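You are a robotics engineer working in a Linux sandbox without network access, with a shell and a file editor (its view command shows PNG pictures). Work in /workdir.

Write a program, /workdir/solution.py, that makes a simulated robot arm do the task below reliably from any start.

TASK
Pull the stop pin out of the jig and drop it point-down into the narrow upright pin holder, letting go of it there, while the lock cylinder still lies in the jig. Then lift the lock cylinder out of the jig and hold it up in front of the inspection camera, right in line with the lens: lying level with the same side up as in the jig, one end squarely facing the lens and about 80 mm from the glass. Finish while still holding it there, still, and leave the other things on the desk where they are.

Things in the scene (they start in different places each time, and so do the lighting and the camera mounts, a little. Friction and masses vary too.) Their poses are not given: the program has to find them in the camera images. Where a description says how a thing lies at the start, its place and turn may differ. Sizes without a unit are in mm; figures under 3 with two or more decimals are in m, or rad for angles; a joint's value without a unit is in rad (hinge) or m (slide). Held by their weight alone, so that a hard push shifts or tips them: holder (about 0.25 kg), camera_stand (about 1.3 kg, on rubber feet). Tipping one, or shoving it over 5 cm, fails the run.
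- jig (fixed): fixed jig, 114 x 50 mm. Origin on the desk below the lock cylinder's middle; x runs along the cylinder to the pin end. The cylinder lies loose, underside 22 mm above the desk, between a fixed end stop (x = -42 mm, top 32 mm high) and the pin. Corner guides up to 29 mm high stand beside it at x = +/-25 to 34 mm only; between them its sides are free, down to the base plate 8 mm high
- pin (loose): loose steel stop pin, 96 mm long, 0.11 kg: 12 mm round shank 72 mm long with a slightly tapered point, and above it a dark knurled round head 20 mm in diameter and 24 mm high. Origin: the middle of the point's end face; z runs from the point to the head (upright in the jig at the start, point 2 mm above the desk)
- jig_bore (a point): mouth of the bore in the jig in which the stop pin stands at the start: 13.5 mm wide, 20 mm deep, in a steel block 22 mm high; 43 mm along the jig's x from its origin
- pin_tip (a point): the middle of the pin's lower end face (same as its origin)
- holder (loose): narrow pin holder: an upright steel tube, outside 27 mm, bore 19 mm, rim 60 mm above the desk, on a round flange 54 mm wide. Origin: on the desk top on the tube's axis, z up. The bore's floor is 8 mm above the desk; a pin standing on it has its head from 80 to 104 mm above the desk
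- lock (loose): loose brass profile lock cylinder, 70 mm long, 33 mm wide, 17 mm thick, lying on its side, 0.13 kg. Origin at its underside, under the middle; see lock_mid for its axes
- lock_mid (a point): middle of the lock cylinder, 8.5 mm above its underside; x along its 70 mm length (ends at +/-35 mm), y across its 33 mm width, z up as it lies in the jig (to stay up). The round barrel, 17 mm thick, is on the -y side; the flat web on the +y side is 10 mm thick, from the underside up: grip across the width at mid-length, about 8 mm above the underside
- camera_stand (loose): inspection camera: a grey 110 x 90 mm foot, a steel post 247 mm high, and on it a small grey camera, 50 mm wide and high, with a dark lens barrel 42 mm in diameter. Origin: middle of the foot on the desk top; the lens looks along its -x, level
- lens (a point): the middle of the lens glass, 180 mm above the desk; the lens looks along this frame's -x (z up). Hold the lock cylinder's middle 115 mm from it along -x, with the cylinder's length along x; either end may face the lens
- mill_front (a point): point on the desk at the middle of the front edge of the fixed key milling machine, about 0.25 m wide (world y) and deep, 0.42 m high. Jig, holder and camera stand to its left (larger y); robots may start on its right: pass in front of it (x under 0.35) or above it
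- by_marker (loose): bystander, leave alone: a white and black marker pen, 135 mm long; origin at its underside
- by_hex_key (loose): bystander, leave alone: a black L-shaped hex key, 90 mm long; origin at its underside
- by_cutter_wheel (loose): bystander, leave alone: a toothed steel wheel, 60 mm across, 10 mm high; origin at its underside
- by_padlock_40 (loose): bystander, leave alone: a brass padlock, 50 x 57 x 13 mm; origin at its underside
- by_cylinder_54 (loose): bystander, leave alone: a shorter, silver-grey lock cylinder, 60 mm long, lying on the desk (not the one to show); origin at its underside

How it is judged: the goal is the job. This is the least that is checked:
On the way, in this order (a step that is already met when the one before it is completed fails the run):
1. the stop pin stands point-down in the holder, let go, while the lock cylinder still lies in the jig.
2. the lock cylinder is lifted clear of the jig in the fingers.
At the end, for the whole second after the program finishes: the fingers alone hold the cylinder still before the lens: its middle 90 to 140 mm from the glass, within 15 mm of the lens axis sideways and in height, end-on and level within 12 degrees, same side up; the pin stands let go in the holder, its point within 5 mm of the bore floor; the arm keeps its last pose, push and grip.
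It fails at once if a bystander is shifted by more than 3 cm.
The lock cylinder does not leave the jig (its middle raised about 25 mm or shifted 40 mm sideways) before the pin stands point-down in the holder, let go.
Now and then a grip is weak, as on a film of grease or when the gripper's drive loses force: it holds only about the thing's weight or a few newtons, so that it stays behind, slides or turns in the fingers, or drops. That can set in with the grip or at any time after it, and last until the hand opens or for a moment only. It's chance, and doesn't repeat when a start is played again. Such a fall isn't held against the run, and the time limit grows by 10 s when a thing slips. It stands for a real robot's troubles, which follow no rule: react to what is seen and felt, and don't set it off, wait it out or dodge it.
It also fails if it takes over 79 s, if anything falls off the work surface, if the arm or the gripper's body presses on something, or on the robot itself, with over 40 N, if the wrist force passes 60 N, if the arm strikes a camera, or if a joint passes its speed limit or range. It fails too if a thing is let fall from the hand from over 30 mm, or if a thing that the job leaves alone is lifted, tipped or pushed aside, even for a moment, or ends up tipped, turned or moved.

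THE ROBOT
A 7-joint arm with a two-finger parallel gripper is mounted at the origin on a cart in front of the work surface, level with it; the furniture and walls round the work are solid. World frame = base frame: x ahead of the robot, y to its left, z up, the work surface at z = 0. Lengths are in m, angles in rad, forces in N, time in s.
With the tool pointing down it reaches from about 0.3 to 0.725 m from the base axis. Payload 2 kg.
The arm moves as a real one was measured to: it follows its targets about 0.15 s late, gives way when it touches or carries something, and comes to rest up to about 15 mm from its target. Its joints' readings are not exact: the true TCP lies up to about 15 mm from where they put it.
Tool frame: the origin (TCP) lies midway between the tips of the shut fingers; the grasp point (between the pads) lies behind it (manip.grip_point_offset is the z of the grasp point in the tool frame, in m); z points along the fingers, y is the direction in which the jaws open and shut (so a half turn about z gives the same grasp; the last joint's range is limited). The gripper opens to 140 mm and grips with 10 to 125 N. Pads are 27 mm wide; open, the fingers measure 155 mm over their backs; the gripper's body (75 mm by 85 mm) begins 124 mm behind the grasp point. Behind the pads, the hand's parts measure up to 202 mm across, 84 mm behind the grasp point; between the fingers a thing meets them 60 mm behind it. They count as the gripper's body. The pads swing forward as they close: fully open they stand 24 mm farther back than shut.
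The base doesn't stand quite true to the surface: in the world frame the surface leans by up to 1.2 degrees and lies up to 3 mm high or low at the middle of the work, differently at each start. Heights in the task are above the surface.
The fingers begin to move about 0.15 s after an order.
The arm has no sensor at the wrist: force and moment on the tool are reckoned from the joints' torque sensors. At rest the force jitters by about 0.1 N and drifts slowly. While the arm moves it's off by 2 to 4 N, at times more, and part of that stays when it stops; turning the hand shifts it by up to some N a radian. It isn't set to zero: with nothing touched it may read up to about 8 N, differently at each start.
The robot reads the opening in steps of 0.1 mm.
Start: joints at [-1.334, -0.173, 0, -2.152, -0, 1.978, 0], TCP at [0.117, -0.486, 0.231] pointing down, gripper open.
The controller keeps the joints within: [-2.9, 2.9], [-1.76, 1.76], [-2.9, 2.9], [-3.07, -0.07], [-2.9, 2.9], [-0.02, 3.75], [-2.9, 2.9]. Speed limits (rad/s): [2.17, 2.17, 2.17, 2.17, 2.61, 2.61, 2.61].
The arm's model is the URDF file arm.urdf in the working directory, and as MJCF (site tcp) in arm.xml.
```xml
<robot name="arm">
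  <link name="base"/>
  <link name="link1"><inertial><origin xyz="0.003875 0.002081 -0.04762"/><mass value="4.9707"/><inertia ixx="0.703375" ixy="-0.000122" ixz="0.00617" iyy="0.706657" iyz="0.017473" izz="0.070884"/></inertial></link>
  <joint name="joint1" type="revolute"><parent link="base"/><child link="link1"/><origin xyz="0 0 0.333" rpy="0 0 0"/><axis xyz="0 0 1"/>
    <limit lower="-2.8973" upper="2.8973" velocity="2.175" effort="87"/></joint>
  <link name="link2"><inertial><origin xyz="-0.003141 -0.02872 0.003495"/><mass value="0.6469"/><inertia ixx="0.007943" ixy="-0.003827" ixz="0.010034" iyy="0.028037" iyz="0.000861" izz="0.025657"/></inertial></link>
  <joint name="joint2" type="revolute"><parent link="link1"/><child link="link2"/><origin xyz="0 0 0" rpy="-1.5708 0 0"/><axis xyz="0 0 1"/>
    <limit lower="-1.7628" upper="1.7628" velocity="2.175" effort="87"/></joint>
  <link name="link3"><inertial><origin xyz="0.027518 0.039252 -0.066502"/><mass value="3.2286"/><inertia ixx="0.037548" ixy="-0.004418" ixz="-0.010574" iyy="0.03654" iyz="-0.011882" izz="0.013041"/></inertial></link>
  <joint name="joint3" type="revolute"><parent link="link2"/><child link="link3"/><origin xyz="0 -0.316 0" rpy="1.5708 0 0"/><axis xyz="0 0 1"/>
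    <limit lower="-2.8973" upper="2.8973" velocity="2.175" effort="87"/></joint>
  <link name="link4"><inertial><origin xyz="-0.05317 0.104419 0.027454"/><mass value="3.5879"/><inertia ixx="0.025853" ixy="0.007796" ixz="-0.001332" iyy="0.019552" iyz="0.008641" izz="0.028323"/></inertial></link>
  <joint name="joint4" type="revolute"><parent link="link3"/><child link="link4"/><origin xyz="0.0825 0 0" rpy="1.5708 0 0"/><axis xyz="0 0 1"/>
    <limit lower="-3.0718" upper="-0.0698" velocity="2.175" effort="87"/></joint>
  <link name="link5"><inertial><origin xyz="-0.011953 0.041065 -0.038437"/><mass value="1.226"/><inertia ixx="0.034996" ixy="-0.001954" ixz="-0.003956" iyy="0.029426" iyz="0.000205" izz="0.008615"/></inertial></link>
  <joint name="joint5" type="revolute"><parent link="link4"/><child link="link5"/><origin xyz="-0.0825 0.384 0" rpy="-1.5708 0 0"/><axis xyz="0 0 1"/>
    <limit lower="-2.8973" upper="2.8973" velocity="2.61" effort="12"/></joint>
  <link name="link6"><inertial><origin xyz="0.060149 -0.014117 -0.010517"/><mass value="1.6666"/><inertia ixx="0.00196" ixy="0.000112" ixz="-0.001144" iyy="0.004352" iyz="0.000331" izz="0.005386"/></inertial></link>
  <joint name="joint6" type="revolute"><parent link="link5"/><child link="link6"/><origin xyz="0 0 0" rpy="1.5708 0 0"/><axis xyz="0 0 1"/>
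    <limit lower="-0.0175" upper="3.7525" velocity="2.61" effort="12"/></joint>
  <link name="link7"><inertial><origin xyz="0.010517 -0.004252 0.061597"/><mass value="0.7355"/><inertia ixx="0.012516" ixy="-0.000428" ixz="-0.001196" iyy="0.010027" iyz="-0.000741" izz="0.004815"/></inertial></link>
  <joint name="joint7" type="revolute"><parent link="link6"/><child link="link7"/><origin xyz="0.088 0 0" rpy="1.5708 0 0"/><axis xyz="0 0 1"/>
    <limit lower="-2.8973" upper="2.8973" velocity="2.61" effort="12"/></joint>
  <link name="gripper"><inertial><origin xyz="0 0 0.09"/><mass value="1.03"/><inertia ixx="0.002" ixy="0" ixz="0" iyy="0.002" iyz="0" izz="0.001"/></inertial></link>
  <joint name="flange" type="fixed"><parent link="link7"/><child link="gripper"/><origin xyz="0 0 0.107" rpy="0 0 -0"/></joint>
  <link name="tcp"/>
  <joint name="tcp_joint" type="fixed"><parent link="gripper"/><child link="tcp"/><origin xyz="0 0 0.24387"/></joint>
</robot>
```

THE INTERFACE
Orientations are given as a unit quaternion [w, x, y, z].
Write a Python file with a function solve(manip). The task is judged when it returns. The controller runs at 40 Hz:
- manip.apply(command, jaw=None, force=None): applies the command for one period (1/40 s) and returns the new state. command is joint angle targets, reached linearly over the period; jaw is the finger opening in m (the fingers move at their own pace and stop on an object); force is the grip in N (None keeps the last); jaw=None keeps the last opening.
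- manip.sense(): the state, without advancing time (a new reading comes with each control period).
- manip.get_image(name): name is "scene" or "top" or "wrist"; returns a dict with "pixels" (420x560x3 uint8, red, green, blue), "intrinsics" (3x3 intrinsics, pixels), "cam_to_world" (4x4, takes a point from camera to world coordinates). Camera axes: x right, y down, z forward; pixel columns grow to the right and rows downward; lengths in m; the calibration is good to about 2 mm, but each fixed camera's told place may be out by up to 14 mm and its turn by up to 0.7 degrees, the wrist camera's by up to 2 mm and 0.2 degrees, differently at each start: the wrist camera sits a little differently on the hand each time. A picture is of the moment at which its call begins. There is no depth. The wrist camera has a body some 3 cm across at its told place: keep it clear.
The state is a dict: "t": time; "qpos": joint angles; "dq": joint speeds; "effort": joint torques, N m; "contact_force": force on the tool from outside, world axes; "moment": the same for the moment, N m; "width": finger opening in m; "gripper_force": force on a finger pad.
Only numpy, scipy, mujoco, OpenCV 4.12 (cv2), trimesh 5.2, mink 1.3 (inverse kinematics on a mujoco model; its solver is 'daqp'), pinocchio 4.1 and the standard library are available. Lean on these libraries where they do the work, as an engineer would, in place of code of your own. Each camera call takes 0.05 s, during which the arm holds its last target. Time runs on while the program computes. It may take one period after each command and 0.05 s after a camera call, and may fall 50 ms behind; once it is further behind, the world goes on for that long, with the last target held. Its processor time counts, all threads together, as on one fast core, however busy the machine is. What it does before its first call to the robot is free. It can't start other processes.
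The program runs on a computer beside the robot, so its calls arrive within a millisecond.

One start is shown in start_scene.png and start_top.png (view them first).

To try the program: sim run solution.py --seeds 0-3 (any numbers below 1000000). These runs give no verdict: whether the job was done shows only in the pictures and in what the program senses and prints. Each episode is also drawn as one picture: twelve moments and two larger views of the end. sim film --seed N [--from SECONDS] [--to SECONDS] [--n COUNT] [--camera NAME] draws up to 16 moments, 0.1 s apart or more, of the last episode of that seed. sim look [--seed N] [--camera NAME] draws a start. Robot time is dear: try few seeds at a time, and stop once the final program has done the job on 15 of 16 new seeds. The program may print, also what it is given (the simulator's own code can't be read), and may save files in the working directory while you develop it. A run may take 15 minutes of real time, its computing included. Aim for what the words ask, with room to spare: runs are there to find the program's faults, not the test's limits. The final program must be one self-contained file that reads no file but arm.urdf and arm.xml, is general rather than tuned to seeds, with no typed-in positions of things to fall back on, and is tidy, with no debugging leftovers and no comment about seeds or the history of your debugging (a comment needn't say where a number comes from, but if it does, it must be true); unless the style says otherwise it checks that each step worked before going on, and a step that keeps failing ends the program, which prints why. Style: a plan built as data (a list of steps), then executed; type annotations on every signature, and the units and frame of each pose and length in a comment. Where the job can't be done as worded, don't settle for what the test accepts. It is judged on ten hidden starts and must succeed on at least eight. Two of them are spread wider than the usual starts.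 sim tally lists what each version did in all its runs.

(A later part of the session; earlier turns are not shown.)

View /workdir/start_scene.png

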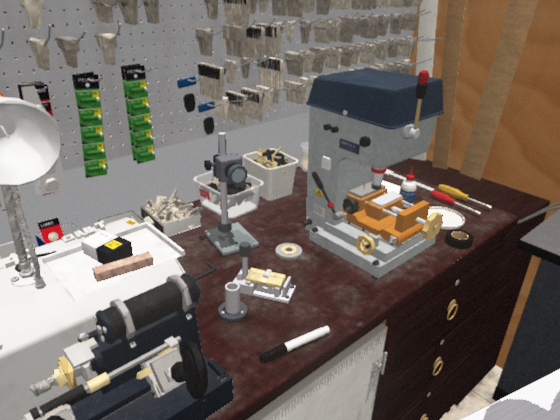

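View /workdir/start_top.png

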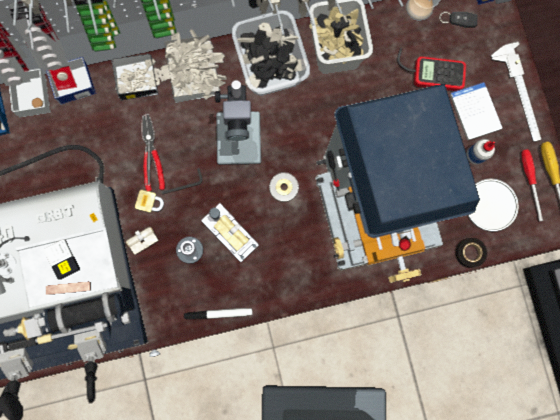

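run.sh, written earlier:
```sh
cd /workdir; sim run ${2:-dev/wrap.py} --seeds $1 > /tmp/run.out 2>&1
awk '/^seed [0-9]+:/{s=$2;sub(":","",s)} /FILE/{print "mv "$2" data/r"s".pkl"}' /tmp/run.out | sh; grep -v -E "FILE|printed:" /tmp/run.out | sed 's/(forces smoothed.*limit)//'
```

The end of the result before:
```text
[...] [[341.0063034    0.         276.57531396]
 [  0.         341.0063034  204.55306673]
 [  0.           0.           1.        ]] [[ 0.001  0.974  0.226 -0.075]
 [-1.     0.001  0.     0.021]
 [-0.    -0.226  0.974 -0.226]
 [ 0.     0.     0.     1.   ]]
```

```bash
cd /workdir && cat > dev/fix3.py <<'EOF'
s = open('solution.py').read()
def rep(a, b):
    global s
    assert s.count(a) == 1, (s.count(a), a)
    s = s.replace(a, b)
def between(a, b, new):
    global s
    i = s.index(a); j = s.index(b, i); s = s[:i] + new + s[j:]
between('def pin_stands(', 'def lock_grain(', '''def pin_stands(view: View, upright: Pose, lean: float) -> bool:
    """Whether the view shows the head of such a pin from aside; from above, the holder's rim looks like it."""
    if unit(view.camera[:3, 3] - carry(upright, STOP_PIN.handle)) @ UP > np.cos(0.53):
        return False
    at = standing_pin(view, upright, lean).pose  # world frame
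    core = carry(at, (PIN_HEAD.points + STOP_PIN.handle) / 2)  # m, world frame
    return view.is_dark_grey(core) and view.slide(PIN_HEAD, at, 1).score > GLIMPSED


''')
rep("def standing_pin(views: Sequence[View], upright", "def standing_pin(view: View, upright")
rep("return best_fit(views, PIN_HEAD, guesses", "return best_fit([view], PIN_HEAD, guesses")
rep("standing_pin([wrist.view], self", "standing_pin(wrist.view, self")
rep('''        """Unless `in_place` sees the item where it belongs, move the arm out of the way and search the desk for it."""
        self.resting = item.in_jig
        if item.name not in self.touched or in_place(self.views("wrist", "scene")):
            return
''', '''        """Move the arm out of the way and, unless `in_place` then sees the item where it belongs, search for it."""
''')
between('    def pin_in_holder(', '    def over_holder(', '''    def pin_in_jig(self, views: Sequence[View]) -> bool:
        return any(pin_stands(view, self.estimate.thing("jig") @ PIN_IN_JIG, 0.08) for view in views)

    def pin_in_holder(self, views: Sequence[View]) -> bool:
        self.pin_placed = any(pin_stands(view, self.estimate.thing("holder") @ PIN_IN_HOLDER, 0.1) for view in views)
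        return self.pin_placed

    def look_at_holder(self) -> bool:
        """Whether the pin stands in it. If the scene camera does not show that, the wrist camera looks from aside."""
        if self.pin_in_holder(self.views("scene")):
            return True
        foot = self.estimate.thing("holder")[:3, 3]  # m, world frame
        options = [Option([(pose(foot, yaw) @ hand_down((0, aside, CLEAR_HEIGHT), 0), self.arm.opening)],
                          0.01 * abs(yaw) + 0.03 * (aside + 0.2))
                   for yaw in np.arange(-1.2, 1.3, 0.4) for aside in (-0.155, 0.195)]  # rad; m to the hand's left
        self.arm.move(*self.choose(options))
        return self.pin_in_holder(self.views("wrist", "scene"))

    def find_pin(self) -> None:
        self.back_off(STOP_PIN)
        self.resting = PIN_IN_JIG
        if STOP_PIN.name in self.touched and not self.pin_in_jig(self.views("scene")) and not self.look_at_holder():
            self.locate(STOP_PIN, lambda views: self.pin_in_jig(views) or self.pin_in_holder(views))

''')
between('    def release_pin(', '    # -- the lock cylinder', '''    def release_pin(self) -> None:
        self.back_off(STOP_PIN)
        if not self.look_at_holder():
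            raise Lost("the cameras do not show the pin standing in the holder")

''')
rep('''        self.locate(CYLINDER, self.lock_in_jig)
''', '''        self.resting = LOCK_IN_JIG
        if CYLINDER.name in self.touched and not self.lock_in_jig(self.views("wrist", "scene")):
            self.locate(CYLINDER, self.lock_in_jig)
''')
open('solution.py', 'w').write(s)
EOF
python dev/fix3.py; awk 'length>120{print FNR": "length}' solution.py
sed -i "s/ym('holder')<.375/ym('holder')<.383/; s/u(.2,.42),0/u(.17,.47),0/; s/J.back_off(STOP_PIN);J.resting=LOCK_IN_JIG/J.back_off(STOP_PIN);J.views=lambda *a:[];J.look_at_holder() if i%2 else 0;J.resting=LOCK_IN_JIG/; s/u(-.85,.6)/u(-1,1)/" dev/t14.py; OMP_NUM_THREADS=1 python dev/t14.py 1 | tail -45
```

```bash
cd /workdir && sh dev/run.sh 106; sh dev/run.sh 1019; python dev/summ.py 106 1019;  python dev/show.py 106 14 28
```

View /workdir/pics/a.png

```text
0076.pkl [ 0.49  0.27 -0.16  0.54  0.36  0.11  0.74  0.25 -0.06] [3, 3] [ 0.63 -0.03] 0.27
2946.pkl [ 0.49  0.13  0.29  0.48  0.31  0.05  0.69  0.19 -0.14] [3, 3] [ 0.64 -0.02] 0.27
5071.pkl [ 0.51  0.22  0.37  0.51  0.33 -0.03  0.74  0.18 -0.12] [3, 3] [ 0.64 -0.03] 0.27
5626.pkl [ 0.53  0.23 -0.57  0.43  0.4   0.06  0.74  0.23 -0.19] [3, 3] [ 0.64 -0.02] 0.27
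3230.pkl [ 0.53  0.28 -0.41  0.43  0.37  0.06  0.74  0.25  0.06] [3, 3] [ 0.63 -0.02] 0.27
6975.pkl [ 0.52  0.18 -0.55  0.48  0.36  0.04  0.75  0.24 -0.26] [3, 3] [ 0.64 -0.03] 0.27
7545.pkl [ 0.49  0.26 -0.14  0.45  0.36 -0.06  0.72  0.25 -0.04] [3, 3] [ 0.65 -0.03] 0.28
8560.pkl [ 0.47  0.18 -0.2   0.45  0.32  0.09  0.74  0.18  0.29] [3, 3] [ 0.63 -0.03] 0.27
5618.pkl [0.5  0.28 0.17 0.41 0.37 0.01 0.74 0.2  0.08] [3, 3] [ 0.64 -0.03] 0.27
9446.pkl [ 0.53  0.19 -0.03  0.42  0.36  0.09  0.68  0.25  0.14] [3, 3] [ 0.64 -0.02] 0.27
0537.pkl [ 0.56  0.27  0.05  0.47  0.35 -0.03  0.74  0.23  0.24] [3, 3] [ 0.63 -0.02] 0.27
1118.pkl [ 0.43  0.16 -0.38  0.48  0.32  0.08  0.77  0.14  0.04] [3, 3] [ 0.62 -0.02] 0.27
t_12.pkl [ 0.51  0.22 -0.64  0.46  0.38 -0.01  0.77  0.18 -0.19] [3, 3] [ 0.63 -0.02] 0.27
t_13.pkl [ 0.48  0.12  0.02  0.45  0.26 -0.06  0.73  0.18 -0.  ] [3, 3] [ 0.64 -0.02] 0.27
t_14.pkl [ 0.55  0.15  0.3   0.5   0.26 -0.04  0.74  0.26 -0.12] [3, 3] [ 0.64 -0.01] 0.28
t_15.pkl [ 0.46  0.13 -0.33  0.54  0.35  0.14  0.73  0.22  0.27] [3, 3] [ 0.63 -0.03] 0.27
t_16.pkl [ 0.48  0.25  0.15  0.42  0.38  0.05  0.74  0.24 -0.14] [3, 3] [ 0.64 -0.02] 0.27
t_17.pkl [ 0.55  0.18 -0.    0.46  0.29  0.    0.74  0.27 -0.19] [3, 3] [ 0.63 -0.02] 0.27
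t_18.pkl [ 0.5   0.18 -0.53  0.6   0.29  0.13  0.77  0.2   0.08] [3, 3] [ 0.63 -0.02] 0.27
t_19.pkl [0.49 0.34 0.14 0.51 0.26 0.06 0.76 0.17 0.27] [3, 3] [ 0.64 -0.01] 0.28
t_20.pkl [ 0.48  0.27 -0.23  0.43  0.38 -0.06  0.74  0.26 -0.24] [3, 3] [ 0.64 -0.04] 0.28
t_21.pkl [ 0.51  0.17 -0.12  0.58  0.32  0.09  0.77  0.18 -0.1 ] [3, 3] [ 0.64 -0.02] 0.28
t_22.pkl [ 0.49  0.22 -0.2   0.46  0.39  0.05  0.7   0.25  0.24] [3, 3] [ 0.63 -0.03] 0.27
t_23.pkl [ 0.53  0.27 -0.45  0.48  0.37  0.07  0.77  0.17  0.13] [3, 3] [ 0.63 -0.03] 0.27
t_24.pkl [ 0.48  0.14  0.19  0.53  0.3   0.1   0.72  0.19 -0.19] [3, 3] [ 0.63 -0.01] 0.28
t_25.pkl [ 0.51  0.24  0.17  0.47  0.37  0.11  0.73  0.19 -0.05] [3, 3] [ 0.63 -0.03] 0.27
t_26.pkl [0.44 0.14 0.31 0.5  0.36 0.1  0.68 0.25 0.24] [3, 3] [ 0.63 -0.01] 0.27
t_27.pkl [ 0.53  0.27  0.1   0.5   0.35  0.04  0.75  0.23 -0.03] [3, 3] [ 0.64 -0.02] 0.27
t_28.pkl [ 0.44  0.32  0.12  0.56  0.33  0.04  0.74  0.24 -0.28] [3, 3] [ 0.63 -0.01] 0.28
t_29.pkl [ 0.46  0.22 -0.22  0.53  0.33  0.08  0.74  0.18  0.28] [3, 3] [ 0.64 -0.02] 0.28
t_30.pkl [ 0.46  0.27 -0.15  0.57  0.23  0.04  0.76  0.23  0.23] [3, 3] [ 0.63 -0.02] 0.27
t_31.pkl [0.47 0.17 0.34 0.44 0.31 0.06 0.77 0.17 0.2 ] [3, 3] [ 0.64 -0.03] 0.28
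t_32.pkl [ 0.52  0.23  0.12  0.49  0.34  0.14  0.74  0.26 -0.16] [3, 3] [ 0.63 -0.02] 0.27
t_33.pkl [ 0.51  0.16 -0.26  0.47  0.33  0.07  0.77  0.17 -0.04] [3, 3] [ 0.63 -0.03] 0.27
t_34.pkl [0.45 0.23 0.14 0.49 0.36 0.08 0.78 0.2  0.26] [3, 3] [ 0.64 -0.03] 0.27
t_35.pkl [ 0.48  0.21  0.29  0.59  0.3   0.1   0.7   0.22 -0.24] [3, 3] [ 0.64 -0.04] 0.27
multiprocessing.pool.RemoteTraceback: 
"""
Traceback (most recent call last):
  File "/workdir/dev/t14.py", line 22, in go
    try: f()
         ~^^
  File "/workdir/solution.py", line 911, in look_at_stand
    self.find_mill()
    ~~~~~~~~~~~~~~^^
TypeError: go.<locals>.<lambda>() missing 1 required positional argument: 'g'
"""

The above exception was the direct cause of the following exception:

Traceback (most recent call last):
  File "/workdir/dev/t14.py", line 27, in <module>
    R=[r for r in P.map(go,range(300)) if r];print(len(R));print('\n'.join(sorted(R)))
                  ~~~~~^^^^^^^^^^^^^^^
TypeError: go.<locals>.<lambda>() missing 1 required positional argument: 'g'
```

```text
seed 106: ran (38.32 s, 2.74 s of it while the program computed)
  peaks : {'wrist_N': 5.88, 'joint_speed': 0.58}
    0.1 s  survey | 1.6 s  pass mill | 5.1 s  look over desk | 7.1 s  look at stand | 8.9 s  find pin | 8.9 s  grip pin | 13.7 s  lift pin | 15.9 s  carry pin | 19.7 s  insert pin | 22.9 s  release pin | 27.6 s  find lock | 27.6 s  grip lock | 32.0 s  lift lock | 34.3 s  show lock | Done: the pin is in its holder and the lock cylinder is before the lens.
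seed 106 drawn, picture: /workdir/pics/film_86_106.png
1 run
seed 1019: ran (36.57 s, 2.14 s of it while the program computed)
  peaks : {'wrist_N': 6.82, 'joint_speed': 0.55}
    0.1 s  survey | 1.1 s  pass mill | 4.6 s  look over desk | 6.4 s  look at stand | 8.3 s  find pin | 8.3 s  grip pin | 13.0 s  lift pin | 15.1 s  carry pin | 18.4 s  insert pin | 21.6 s  release pin | 25.5 s  find lock | 25.5 s  grip lock | 30.1 s  lift lock | 32.4 s  show lock | Done: the pin is in its holder and the lock cylinder is before the lens.
seed 1019 drawn, picture: /workdir/pics/film_87_1019.png
1 run
106 lock in lens [-114.6    1.8   -0.5] [0.9 6.8 0.9] s0.42 clear 3@24 end 52 weak [] 
     t:JIG_W 0.72 t:HOLDE 0.84 t:STAND 0.81 t:HOOD 0.61 w:JIG_W 0.62 w:HOLDE 0.84 w:STAND 0.18 w:PIN_H 0.67 w:PIN 0.28 w:JIG 0.72 w:LOCK 0.54
1019 lock in lens [-113.6   -0.5   -0.4] [5.1 0.5 3.3] s0.28 clear 13@22 end 52 weak [] 
     t:JIG_W 0.68 t:HOLDE 0.81 t:STAND 0.72 t:HOOD 0.70 w:JIG_W 0.60 w:HOLDE 0.78 w:STAND 0.20 w:PIN_H 0.64 w:PIN 0.35 w:JIG 0.69 w:LOCK 0.48
fit 14.6 wrist PIN 0.28 [510.9 272.8  12.9] [-1.2 -0.7] tool [-0.2 -0.7 65.3] [-0.1  0.2] w16.0
fit 14.7 scene PIN 0.23 [511.1 273.4  12.7] [-1.2 -0.7] tool [ 0.3 -1.2 65.5] [-0.1  0.2] w16.0
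best 14.6 wrist PIN 0.29 [511.2 274.1  12.8] [-1.4 -1.7] tool [ 0.8 -1.7 65.4] [-0.8  0.9] w16.0
best 19.4 wrist HOLDER 0.85 [519.  431.9  -4.9] [-0.7 -1.4] tool [-29.  -2. 158.] [ 1.1 -0.5] w16.0
fit 19.4 wrist PIN 0.52 [516.2 400.9  87.9] [-1.4  0.6] tool [ 1.3 -0.2 65. ] [-0.6  0.1] w16.0
fit 19.5 scene PIN 0.25 [516.7 402.6  87.8] [-1.4  0.6] tool [-0.3 -0.8 65. ] [-0.6  0.1] w16.0
best 19.4 wrist PIN 0.47 [516.6 400.3  84.7] [-1.4  0.4] tool [ 2.  -0.5 68.2] [-0.4  0.1] w16.0
best 24.8 scene PIN_HEAD 0.00 [517.5 431.1  10.6] [-2.6  5.3] tool [  1.6   0.7 124.4] [-5.4  1.1] w44.0
best 27.5 wrist PIN_HEAD 0.71 [518.  431.1   9.5] [-0.6  0. ] tool [  -0.1 -154.6  128.5] [-0.5 -0.1] w44.0
[  5.   12.9   7.2  -1.5  19.    4.9 -18.5  -0.4  -0.6  -0.1  -1.6   1.3   0.  -10.1  -7.5   0.8  -3.9  -1.   -3.8  -5.4   4.6  -1.6   1.2   5.3   3.3   0.6 -20.2   7.4]
```

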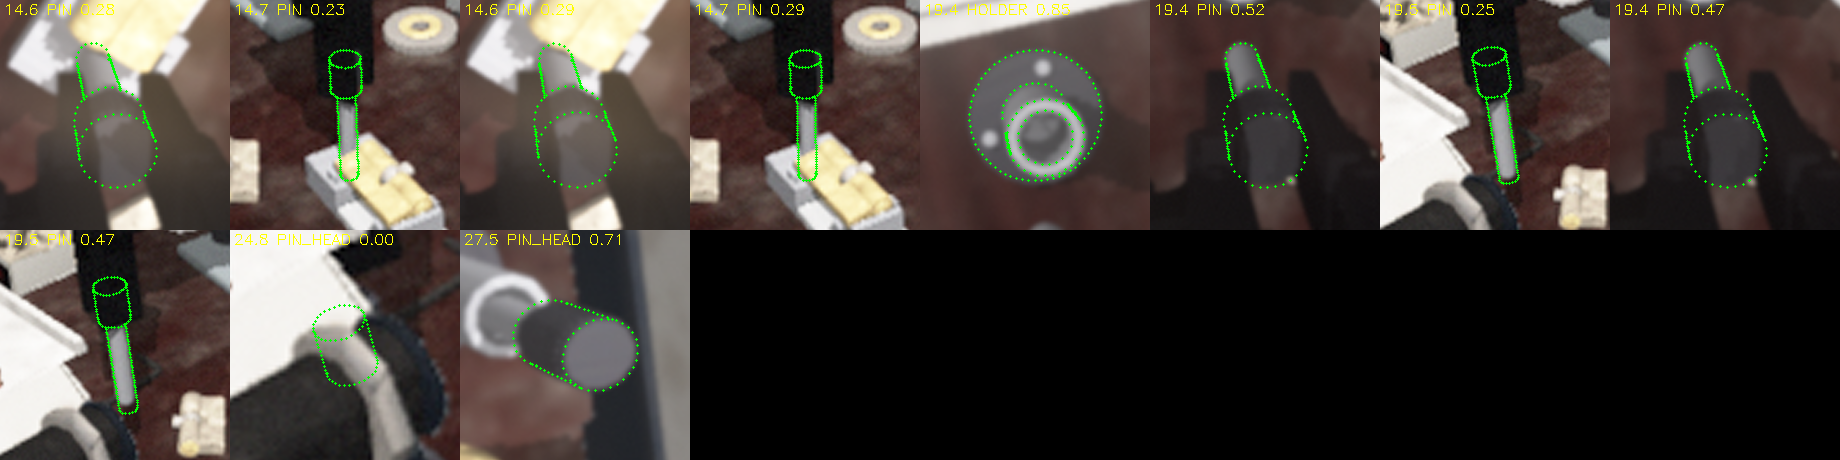

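```bash
cd /workdir && sed -i 's/J.find_mill=lambda g:0/J.find_mill=lambda:0/' dev/t14.py; OMP_NUM_THREADS=1 python dev/t14.py | tail -25; cat dev/summ.py dev/fin.py; python dev/fin.py 106 1019
```

View /workdir/pics/a.png

```text
0

import sys,pickle;sys.path[:0]=['.','dev']
import solution as S;from solution import *;from viz import *
np.set_printoptions(precision=1,suppress=True,linewidth=170)
I=[]
for sd in sys.argv[1:]:
    L=pickle.load(open('data/r%s.pkl'%sd,'rb'));K=Kinematics();E=Estimate(K);E.state=L['state'];J=Job.__new__(Job);J.kinematics=K
    fr={n:np.linalg.inv(L['mill'] if n=='mill' else E.thing(n)) for n in KEEP_OUT}
    G=L['log'][::4];c=[J.clearance(l[1]['qpos']+E.joint_errors,l[1]['width'],fr) for l in G]
    mn={}
    for k,n,C,P,sc,T,x,tag,held in L['fits']:
        if L['ims'][k]['name']!='scene': key=L['ims'][k]['name'][0]+':'+n[:5];mn[key]=min(mn.get(key,9),sc)
    sc,top,wr=L['ims'][-3:];V=View(sc,E.camera('scene',sc['cam_to_world'],0),hand_blockers(L['tool'],.033));Wv=View(wr,E.camera('wrist',wr['cam_to_world'],wr['s']['qpos']),hand_blockers(L['tool'],.033))
    st=V.find(STAND,[E.thing('stand')],10,loose(.001,.001,.003,.01));lk=fit([V,Wv],LOCK,V.slide(LOCK,L['tool']@L['held'],8).pose,loose(.003,.003,.03,.05));R=np.linalg.inv(st.pose@LENS)@lk.pose
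    sq=[l[1]['gripper_force'] for l in L['log']];weak=[round(L['log'][i][1]['t'],1) for i in range(3,len(sq)-3) if all(.3<v<44 for v in sq[i-2:i+3])]
    print(sd,'lock in lens',R[:3,3]*1000,Rotation.from_matrix(R[:3,:3]).as_euler('ZYX',degrees=True),'s%.2f'%lk.score,'clear %.0f@%.0f end %.0f'%(min(c)*1000,G[np.argmin(c)][1]['t'],c[-1]*1000),'weak',weak[:1]+weak[-1:],'\n    ',' '.join('%s %.2f'%kv for kv in mn.items()))
    I+=[label(cv2.resize(sc['pixels'][100:370,120:420,::-1],(300,270)),sd),cv2.resize(wr['pixels'][:,:,::-1],(360,270),interpolation=cv2.INTER_AREA)[:,45:345]]
sheet(I,6 if len(I)>8 else 4)
import sys,pickle;sys.path[:0]=['.','dev']
from solution import *;from viz import *
np.set_printoptions(precision=1,suppress=True,linewidth=170)
I=[]
for sd in sys.argv[1:]:
    L=pickle.load(open('data/r%s.pkl'%sd,'rb'));K=Kinematics();E=Estimate(K);E.state=L['state'];vs=[]
    for im in L['ims'][-3::2]:
        V=View(im,E.camera(im['name'],im['cam_to_world'],im['s']['qpos']),hand_blockers(L['tool'],.033));vs.append(V);I.append(label(crop(im,V,[(LOCK,L['tool']@L['held'])],400,10),sd))
    m=fit(vs,LOCK,L['tool']@L['held'],loose(.003,.003,.3,.3))
    for P in(L['tool']@L['held'],m.pose): R=np.linalg.inv(E.thing('stand')@LENS)@P;print(sd,R[:3,3]*1000,Rotation.from_matrix(R[:3,:3]).as_euler('ZYX',degrees=True),im['s']['width'])
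sheet(I,4)
106 [-114.2   -0.1    0.1] [-0.  -0.1 -0. ] 0.029868000000000002
106 [-115.1    0.2    0.9] [0.1 3.4 0.9] 0.029868000000000002
1019 [-114.8   -0.3   -0.3] [-0.1  0.  -0. ] 0.029999
1019 [-115.3    0.1    0.6] [0.3 1.  0.8] 0.029999
```

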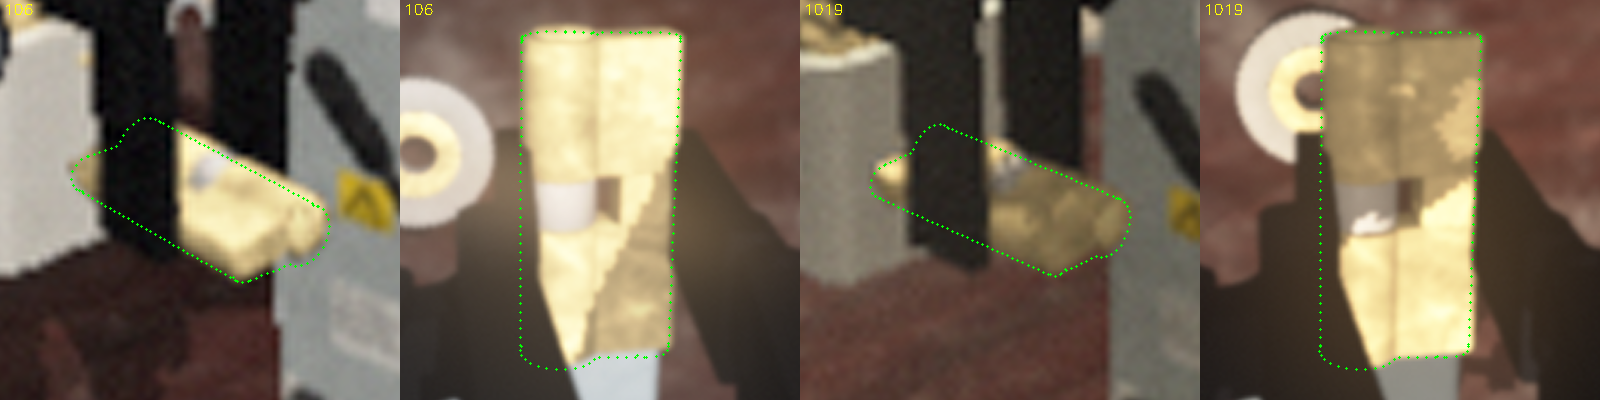

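```bash
cd /workdir && cat dev/drop.py dev/cases; python - <<'EOF'
import pickle
for s in (9,10,15,16,17):
    print(s,' | '.join(o.strip() for o in pickle.load(open('/workdir/data/r%d.pkl'%s,'rb'))['out'][5:16]))
EOF
```

```text
import os
exec(open('dev/wrap.py').read().replace('def solve','def inner_solve'))
def solve(manip):
    cases=eval(open('dev/cases').read())
    for i,c in enumerate(cases):
        try: os.mkdir('data/lk%d'%i);break
        except OSError: pass
    print('CASE',c);st={}
    def hook(job,L,k):
        t=manip.sense()['t']
        if 't' not in st and L['out'] and L['out'][-1].endswith(c[0]): st['t']=t+c[1];st['n']=0
        if 't' in st and t>st['t']:
            st['n']+=1
            if st['n']==1: st['w']=manip.sense()['width']+.0065
            if st['n']==1 and 'mirror' in c: job.grain_in_jig=job.grain_in_jig[:,::-1]
            if st['n']<=14: return dict(jaw=st['w'],force=10)
            if st['n']==15: return dict(jaw=0,force=50)
        return k
    inner_solve(manip,hook)
[('show lock',1.5,'mirror')]*2
9 8.5 s  grip pin | 13.1 s  lift pin | 15.2 s  carry pin | 'carry pin' failed: the pin slipped out of the fingers. | 16.5 s  find pin | 23.4 s  lay pin clear | 35.6 s  grip pin | 39.4 s  lift pin | 41.6 s  carry pin | 45.2 s  insert pin | 48.4 s  release pin
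10 8.8 s  grip pin | 13.5 s  lift pin | 15.6 s  carry pin | 17.4 s  insert pin | 'insert pin' failed: the pin slipped out of the fingers. | 18.1 s  find pin | 25.1 s  grip pin | 30.4 s  lift pin | 32.8 s  carry pin | 37.7 s  insert pin | 41.9 s  release pin
15 8.2 s  grip pin | 13.0 s  lift pin | 15.0 s  carry pin | 17.3 s  insert pin | 'insert pin' failed: the pin slipped out of the fingers. | 19.5 s  find pin | 21.6 s  find lock | 21.6 s  grip lock | 26.7 s  lift lock | 29.0 s  show lock | Done: the pin is in its holder and the lock cylinder is before the lens.
16 9.1 s  grip pin | 13.8 s  lift pin | 16.0 s  carry pin | 'carry pin' failed: the pin slipped out of the fingers. | 16.9 s  find pin | 24.0 s  lay pin clear | 36.4 s  grip pin | 41.3 s  lift pin | 44.0 s  carry pin | 47.5 s  insert pin | 50.1 s  release pin
17 9.2 s  grip pin | 14.3 s  lift pin | 16.4 s  carry pin | 'carry pin' failed: the pin slipped out of the fingers. | 17.6 s  find pin | 24.2 s  grip pin | 29.2 s  lift pin | 31.6 s  carry pin | 35.3 s  insert pin | 38.0 s  release pin | 40.0 s  find lock
```

```bash
cd /workdir && echo "[('carry pin',0.6)]" > dev/cases; rmdir data/lk*; sh dev/run.sh 16 dev/drop.py; echo "[('insert pin',2.4)]" > dev/cases; rmdir data/lk*; sh dev/run.sh 1019 dev/drop.py
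```

```text
seed 16: stopped at 79.00 s: out of time (79.0 s, 5.43 s of it while the program computed)
  peaks : {'wrist_N': 16.71, 'joint_speed': 0.56}
    CASE ('carry pin', 0.6)
    0.1 s  survey | 1.2 s  pass mill | 4.7 s  look over desk | 6.6 s  look at stand | 9.1 s  find pin | 9.1 s  grip pin | 13.9 s  lift pin | 16.0 s  carry pin | 'carry pin' failed: the pin slipped out of the fingers. | 17.2 s  find pin | 26.5 s  lay pin clear | 'lay pin clear' failed: the fingers met something on the way down to the pin. | 31.8 s  find pin | 43.4 s  lay pin clear | 'lay pin clear' failed: the pin does not come up with the fingers. | 53.9 s  find pin | 65.7 s  lay pin clear | 'lay pin clear' failed: the pin does not come up with the fingers. | 75.7 s  find pin
seed 16 drawn, picture: /workdir/pics/film_88_16.png
1 run
seed 1019: ran (36.69 s, 2.19 s of it while the program computed)
  peaks : {'wrist_N': 3.31, 'joint_speed': 0.55}
    CASE ('insert pin', 2.4)
    0.1 s  survey | 1.2 s  pass mill | 4.8 s  look over desk | 6.5 s  look at stand | 8.2 s  find pin | 8.2 s  grip pin | 12.9 s  lift pin | 15.1 s  carry pin | 18.4 s  insert pin | 21.6 s  release pin | 25.6 s  find lock | 25.6 s  grip lock | 30.3 s  lift lock | 32.5 s  show lock | Done: the pin is in its holder and the lock cylinder is before the lens.
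seed 1019 drawn, picture: /workdir/pics/film_89_1019.png
1 run
```

```bash
cd /workdir && python dev/show.py 16 17 54 | cut -c1-130
```

View /workdir/pics/a.png

```text
best 18.0 scene PIN_HEAD 0.18 [531.1 258.2   2.4] [-5.7  2.7] tool [-165.9   83.1  146.4] [ 3.9 -4.4] w44.0
best 18.1 scene PIN_HEAD 0.08 [421.1 375.6   6.3] [2.9 4.9] tool [-29.   -1.3 141.8] [4.3 4.4] w44.0
best 20.4 wrist PIN_HEAD 0.13 [421.4 375.4   6.4] [-0.3 -3.3] tool [  -0.1 -154.8  127.9] [-0.2  3.4] w44.0
best 20.4 scene PIN_HEAD 0.06 [421.1 375.6   6.2] [2.5 4.3] tool [  -0.4 -154.9  128.1] [ 2.5 -4.3] w44.0
best 23.5 top HOLDER 0.84 [421.3 376.9 -17.1] [0.8 1.3] tool [ 171.2 -118.7  316.7] [ 1.1 -0.8] w44.0
best 23.5 scene HOLDER 0.75 [425.8 373.9  -6.1] [0.9 0.5] tool [ 174.3 -114.4  306.4] [ 0.9 -0.1] w44.0
best 23.5 scene PIN_HEAD 0.11 [531.1 258.    2.6] [ 1.1 -3.4] tool [225.9  33.4 297.6] [-0.4  3.5] w44.0
best 23.5 scene PIN_HEAD 0.09 [421.2 375.5   6.3] [-6.  -3.5] tool [ 170.  -117.8  295. ] [-6.8  0.9] w44.0
best 23.5 top PIN 0.75 [481.7 373.7   4.8] [-41.1  39.7] tool [224.8 -92.5 296.9] [-22.3 -52.6] w44.0
best 23.5 top PIN 0.75 [481.5 373.6   4.9] [-41.   39.8] tool [224.7 -92.4 296.8] [-22.1 -52.7] w44.0
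best 23.5 top PIN 0.48 [414.8 441.4  16. ] [ 36.6 -44. ] tool [ 189.8 -180.9  285.7] [16.5 54.8] w44.0
best 23.5 top PIN 0.50 [415.1 443.    4. ] [ 38.1 -42.5] tool [ 190.7 -182.2  297.7] [18.5 54.1] w44.0
best 23.5 top PIN 0.59 [431.4 424.    4.7] [ 39.9 -40.9] tool [ 198.2 -158.5  297. ] [20.7 53.3] w44.0
best 23.5 top PIN 0.15 [526.4 258.   21.6] [-16.5   0.2] tool [220.7  31.6 280.2] [-15.1  -6.7] w44.0
best 30.9 wrist PIN 0.67 [475.1 370.5   0.6] [-40.3  40.5] tool [-90.9  -6.4   4.8] [52.6  1. ] w32.0
fit 30.9 wrist PIN 0.69 [477.  369.4   4.5] [-40.4  40.5] tool [-91.   -5.9   0.3] [52.3  0.9] w32.0
best 33.7 scene PIN_HEAD 0.21 [531.1 258.1   2.1] [-5.3  2.2] tool [-237.1  -39.4   24.4] [31.8 -2.7] w47.9
best 33.7 scene PIN_HEAD 0.09 [421.2 375.3   7. ] [-5.4 -3.7] tool [-93.5 -31.9  96.2] [28.2 -7. ] w47.9
best 37.6 wrist PIN_HEAD 0.19 [421.6 375.5   7. ] [-0.2 -0.6] tool [  -0.2 -154.5  127.6] [-0.1  0.5] w47.9
best 37.6 scene PIN_HEAD 0.06 [420.9 375.5   5.4] [1.6 4.7] tool [  -0.9 -154.5  129.1] [ 1.8 -4.8] w47.9
best 40.7 top HOLDER 0.86 [418.9 372.2 -14.6] [0.8 1.2] tool [ 167.3 -115.4  314.2] [ 1.  -0.8] w47.9
best 40.7 scene HOLDER 0.80 [424.4 368.8  -7.2] [0.6 0.6] tool [ 170.8 -110.3  307.8] [ 0.7 -0.4] w47.9
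best 40.7 scene PIN_HEAD 0.12 [531.1 257.8   2.4] [ 1.2 -3.3] tool [225.5  33.5 298.3] [-0.2  3.5] w47.9
best 40.7 scene PIN_HEAD 0.11 [418.9 371.1   6.4] [-2.1 -2. ] tool [ 166.  -114.6  295.1] [-2.7  1. ] w47.9
best 40.7 top PIN 0.77 [481.8 373.9   4.4] [-41.2  39.5] tool [225.  -92.6 297.2] [-22.5 -52.5] w47.9
best 40.7 top PIN 0.77 [481.7 373.8   4.5] [-41.1  39.6] tool [224.9 -92.6 297.2] [-22.4 -52.6] w47.9
best 40.7 top PIN 0.51 [416.8 441.5   8.9] [ 34.7 -44.4] tool [ 191.6 -180.2  292.8] [14.6 54.5] w47.9
best 40.7 top PIN 0.52 [412.6 440.4   9.8] [ 40.4 -40.6] tool [ 187.2 -180.8  291.9] [21.3 53.1] w47.9
best 40.7 top PIN 0.65 [431.1 424.7   4.1] [ 39.9 -41. ] tool [ 198.1 -159.1  297.6] [20.7 53.4] w47.9
best 40.7 top PIN 0.30 [417.3 364.6  19.5] [-1.5  0.2] tool [ 162.  -109.3  282.1] [-1.2 -0.7] w47.9
best 47.9 wrist PIN 0.70 [473.6 371.8  -1.3] [-40.3  40.5] tool [-45.2  -6.9  30.9] [52.4  1.2] w24.0
fit 47.9 wrist PIN 0.70 [477.6 369.    4.1] [-40.4  40.5] tool [-47.   -6.2  23.9] [52.1  1.1] w24.0
fit 51.4 wrist PIN 0.31 [475.8 369.9  15.4] [-40.2  40.7] tool [-25.    0.3 -12.8] [51.8  0.4] w7.2
fit 51.5 scene PIN 0.23 [477.7 371.1  17. ] [-40.2  40.7] tool [-24.7   2.5 -14.5] [51.8  0.4] w7.2
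best 51.4 wrist PIN 0.38 [472.9 372.2  15.2] [-35.5  33.2] tool [-21.8  -0.1 -10.8] [28.7 -1.3] w7.2
[  0.7  12.3   7.2  -8.4  13.2  10.3 -14.9  -0.5  -0.3  -0.   -0.2  -0.2  -0.2  -2.   -9.1   1.5   1.1  -5.8   2.5   3.3  -1.7  -7
```

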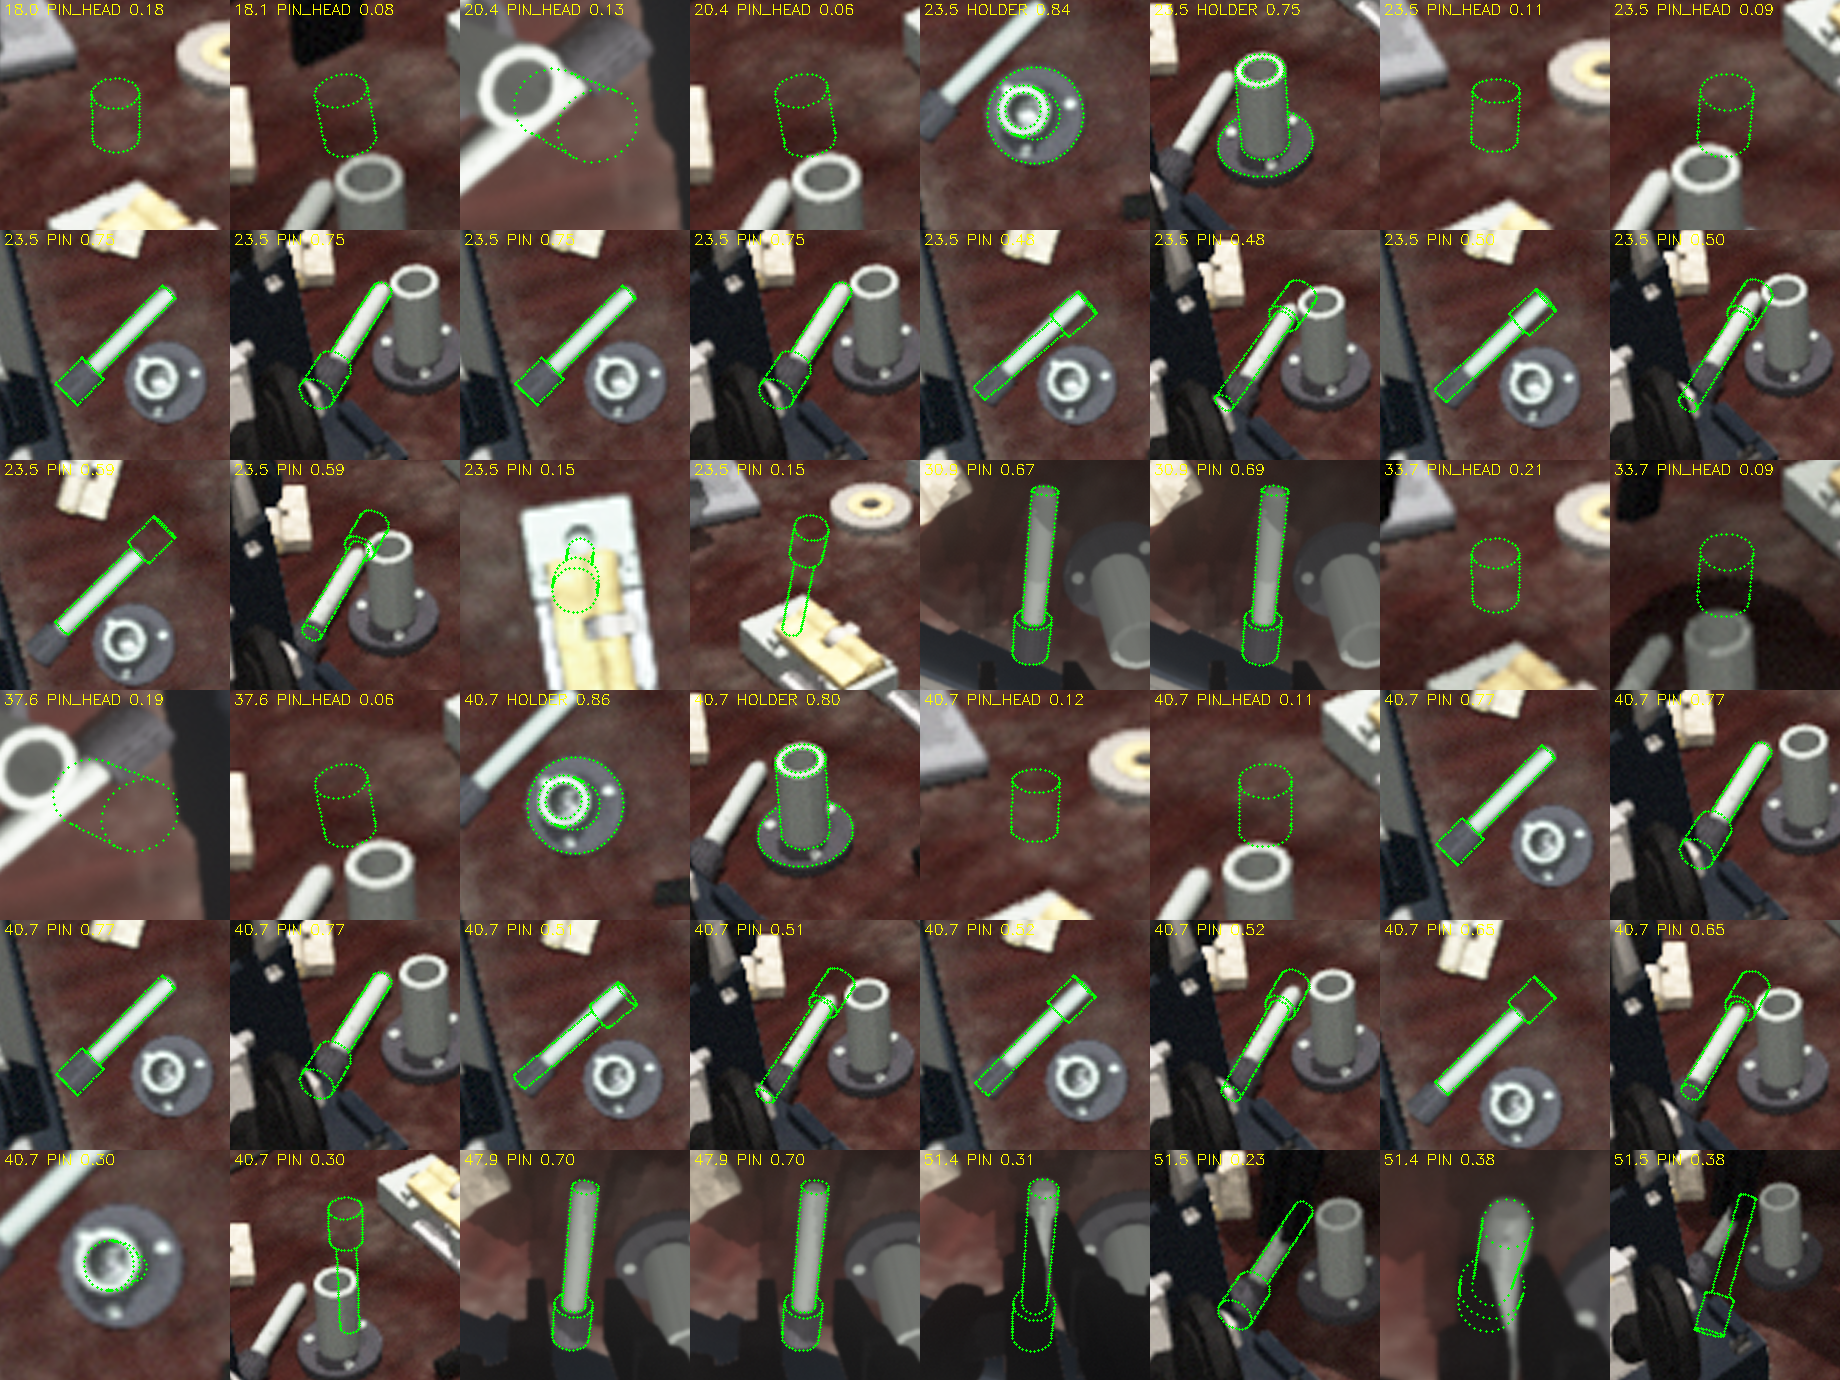

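```bash
cd /workdir && cat > dev/t19.py <<'EOF'
import sys,pickle,glob;sys.path[:0]=['.','dev']
import solution as S;from solution import *;from viz import *
I=[];N=0
for f in sorted(glob.glob('data/r[0-9]*.pkl')):
    L=pickle.load(open(f,'rb'));F=L['fits']
    if not F or len(F[0])<9: continue
    for a,b,c,d in zip(F,F[1:],F[2:],F[3:]):
        nm=[L['ims'][x[0]]['name'][0]+x[7] for x in(a,b,c,d)]
        if nm!=['wfit','sfit','wbest','sbest'] or a[0]!=c[0]: continue
        sh=getattr(S,a[1]);V=[View(L['ims'][x[0]],x[2],hand_blockers(x[5],L['ims'][x[0]]['s']['width'])) for x in(c,d)];N+=1
        g=score(V,sh,c[3])-score(V,sh,a[3]);s=L['ims'][a[0]]['s']
        if g>.03:
            print(f[5:-4],'%.1f'%s['t'],a[1],'gain %.2f'%g,['%.2f>%.2f'%(score([v],sh,a[3]),score([v],sh,c[3])) for v in V],'move %.1f turn %.2f'%(1e3*np.linalg.norm((c[3]-a[3])[:3,3]),np.linalg.norm(turn_between(a[3],c[3]))),'F%.0f'%s['gripper_force'])
            I+=[label(crop(L['ims'][x[0]],v,[(sh,c[3])],230,18),'%s %.0f'%(f[5:-4],s['t'])) for x,v in zip((c,d),V)]
print(N);sheet(I,8)
EOF
python dev/t19.py
```

View /workdir/pics/a.png

```text
r0 55.5 LOCK gain 0.04 ['0.78>0.75', '0.51>0.74'] move 2.5 turn 0.08 F50
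r11 47.2 LOCK gain 0.04 ['0.67>0.72', '0.74>0.75'] move 0.4 turn 0.02 F49
r11 50.0 LOCK gain 0.04 ['0.66>0.69', '0.55>0.60'] move 1.4 turn 0.01 F49
r11 50.7 LOCK gain 0.04 ['0.66>0.70', '0.55>0.59'] move 1.4 turn 0.01 F49
r16 51.4 PIN gain 0.03 ['0.31>0.51', '0.30>0.22'] move 3.7 turn 0.61 F49
r16 73.2 PIN gain 0.13 ['0.28>0.54', '0.22>0.18'] move 6.8 turn 0.79 F50
r2 16.5 PIN gain 0.04 ['0.54>0.60', '0.30>0.30'] move 3.4 turn 0.01 F49
r2 34.9 LOCK gain 0.03 ['0.73>0.78', '0.80>0.78'] move 1.1 turn 0.05 F50
r20 32.9 LOCK gain 0.04 ['0.02>0.06', '0.03>0.10'] move 16.8 turn 0.90 F0
r22 44.0 LOCK gain 0.04 ['0.73>0.79', '0.74>0.73'] move 0.7 turn 0.01 F50
r25 14.2 PIN gain 0.03 ['0.60>0.63', '0.35>0.36'] move 1.1 turn 0.01 F49
r25 17.1 PIN gain 0.03 ['0.53>0.58', '0.75>0.75'] move 1.4 turn 0.01 F49
r25 31.1 LOCK gain 0.06 ['0.04>0.11', '-0.00>0.01'] move 3.1 turn 0.27 F0
r3 15.8 PIN gain 0.08 ['0.20>0.26', '0.34>0.41'] move 15.0 turn 0.05 F53
r4 18.6 PIN_HEAD gain 0.50 ['0.11>0.81', '-0.07>0.19'] move 171.4 turn 1.70 F0
r5 34.8 LOCK gain 0.08 ['0.03>0.11', '-0.01>0.11'] move 16.8 turn 0.28 F0
r6 21.2 PIN_HEAD gain 0.49 ['0.08>0.82', '-0.01>0.07'] move 134.7 turn 2.08 F0
144
```

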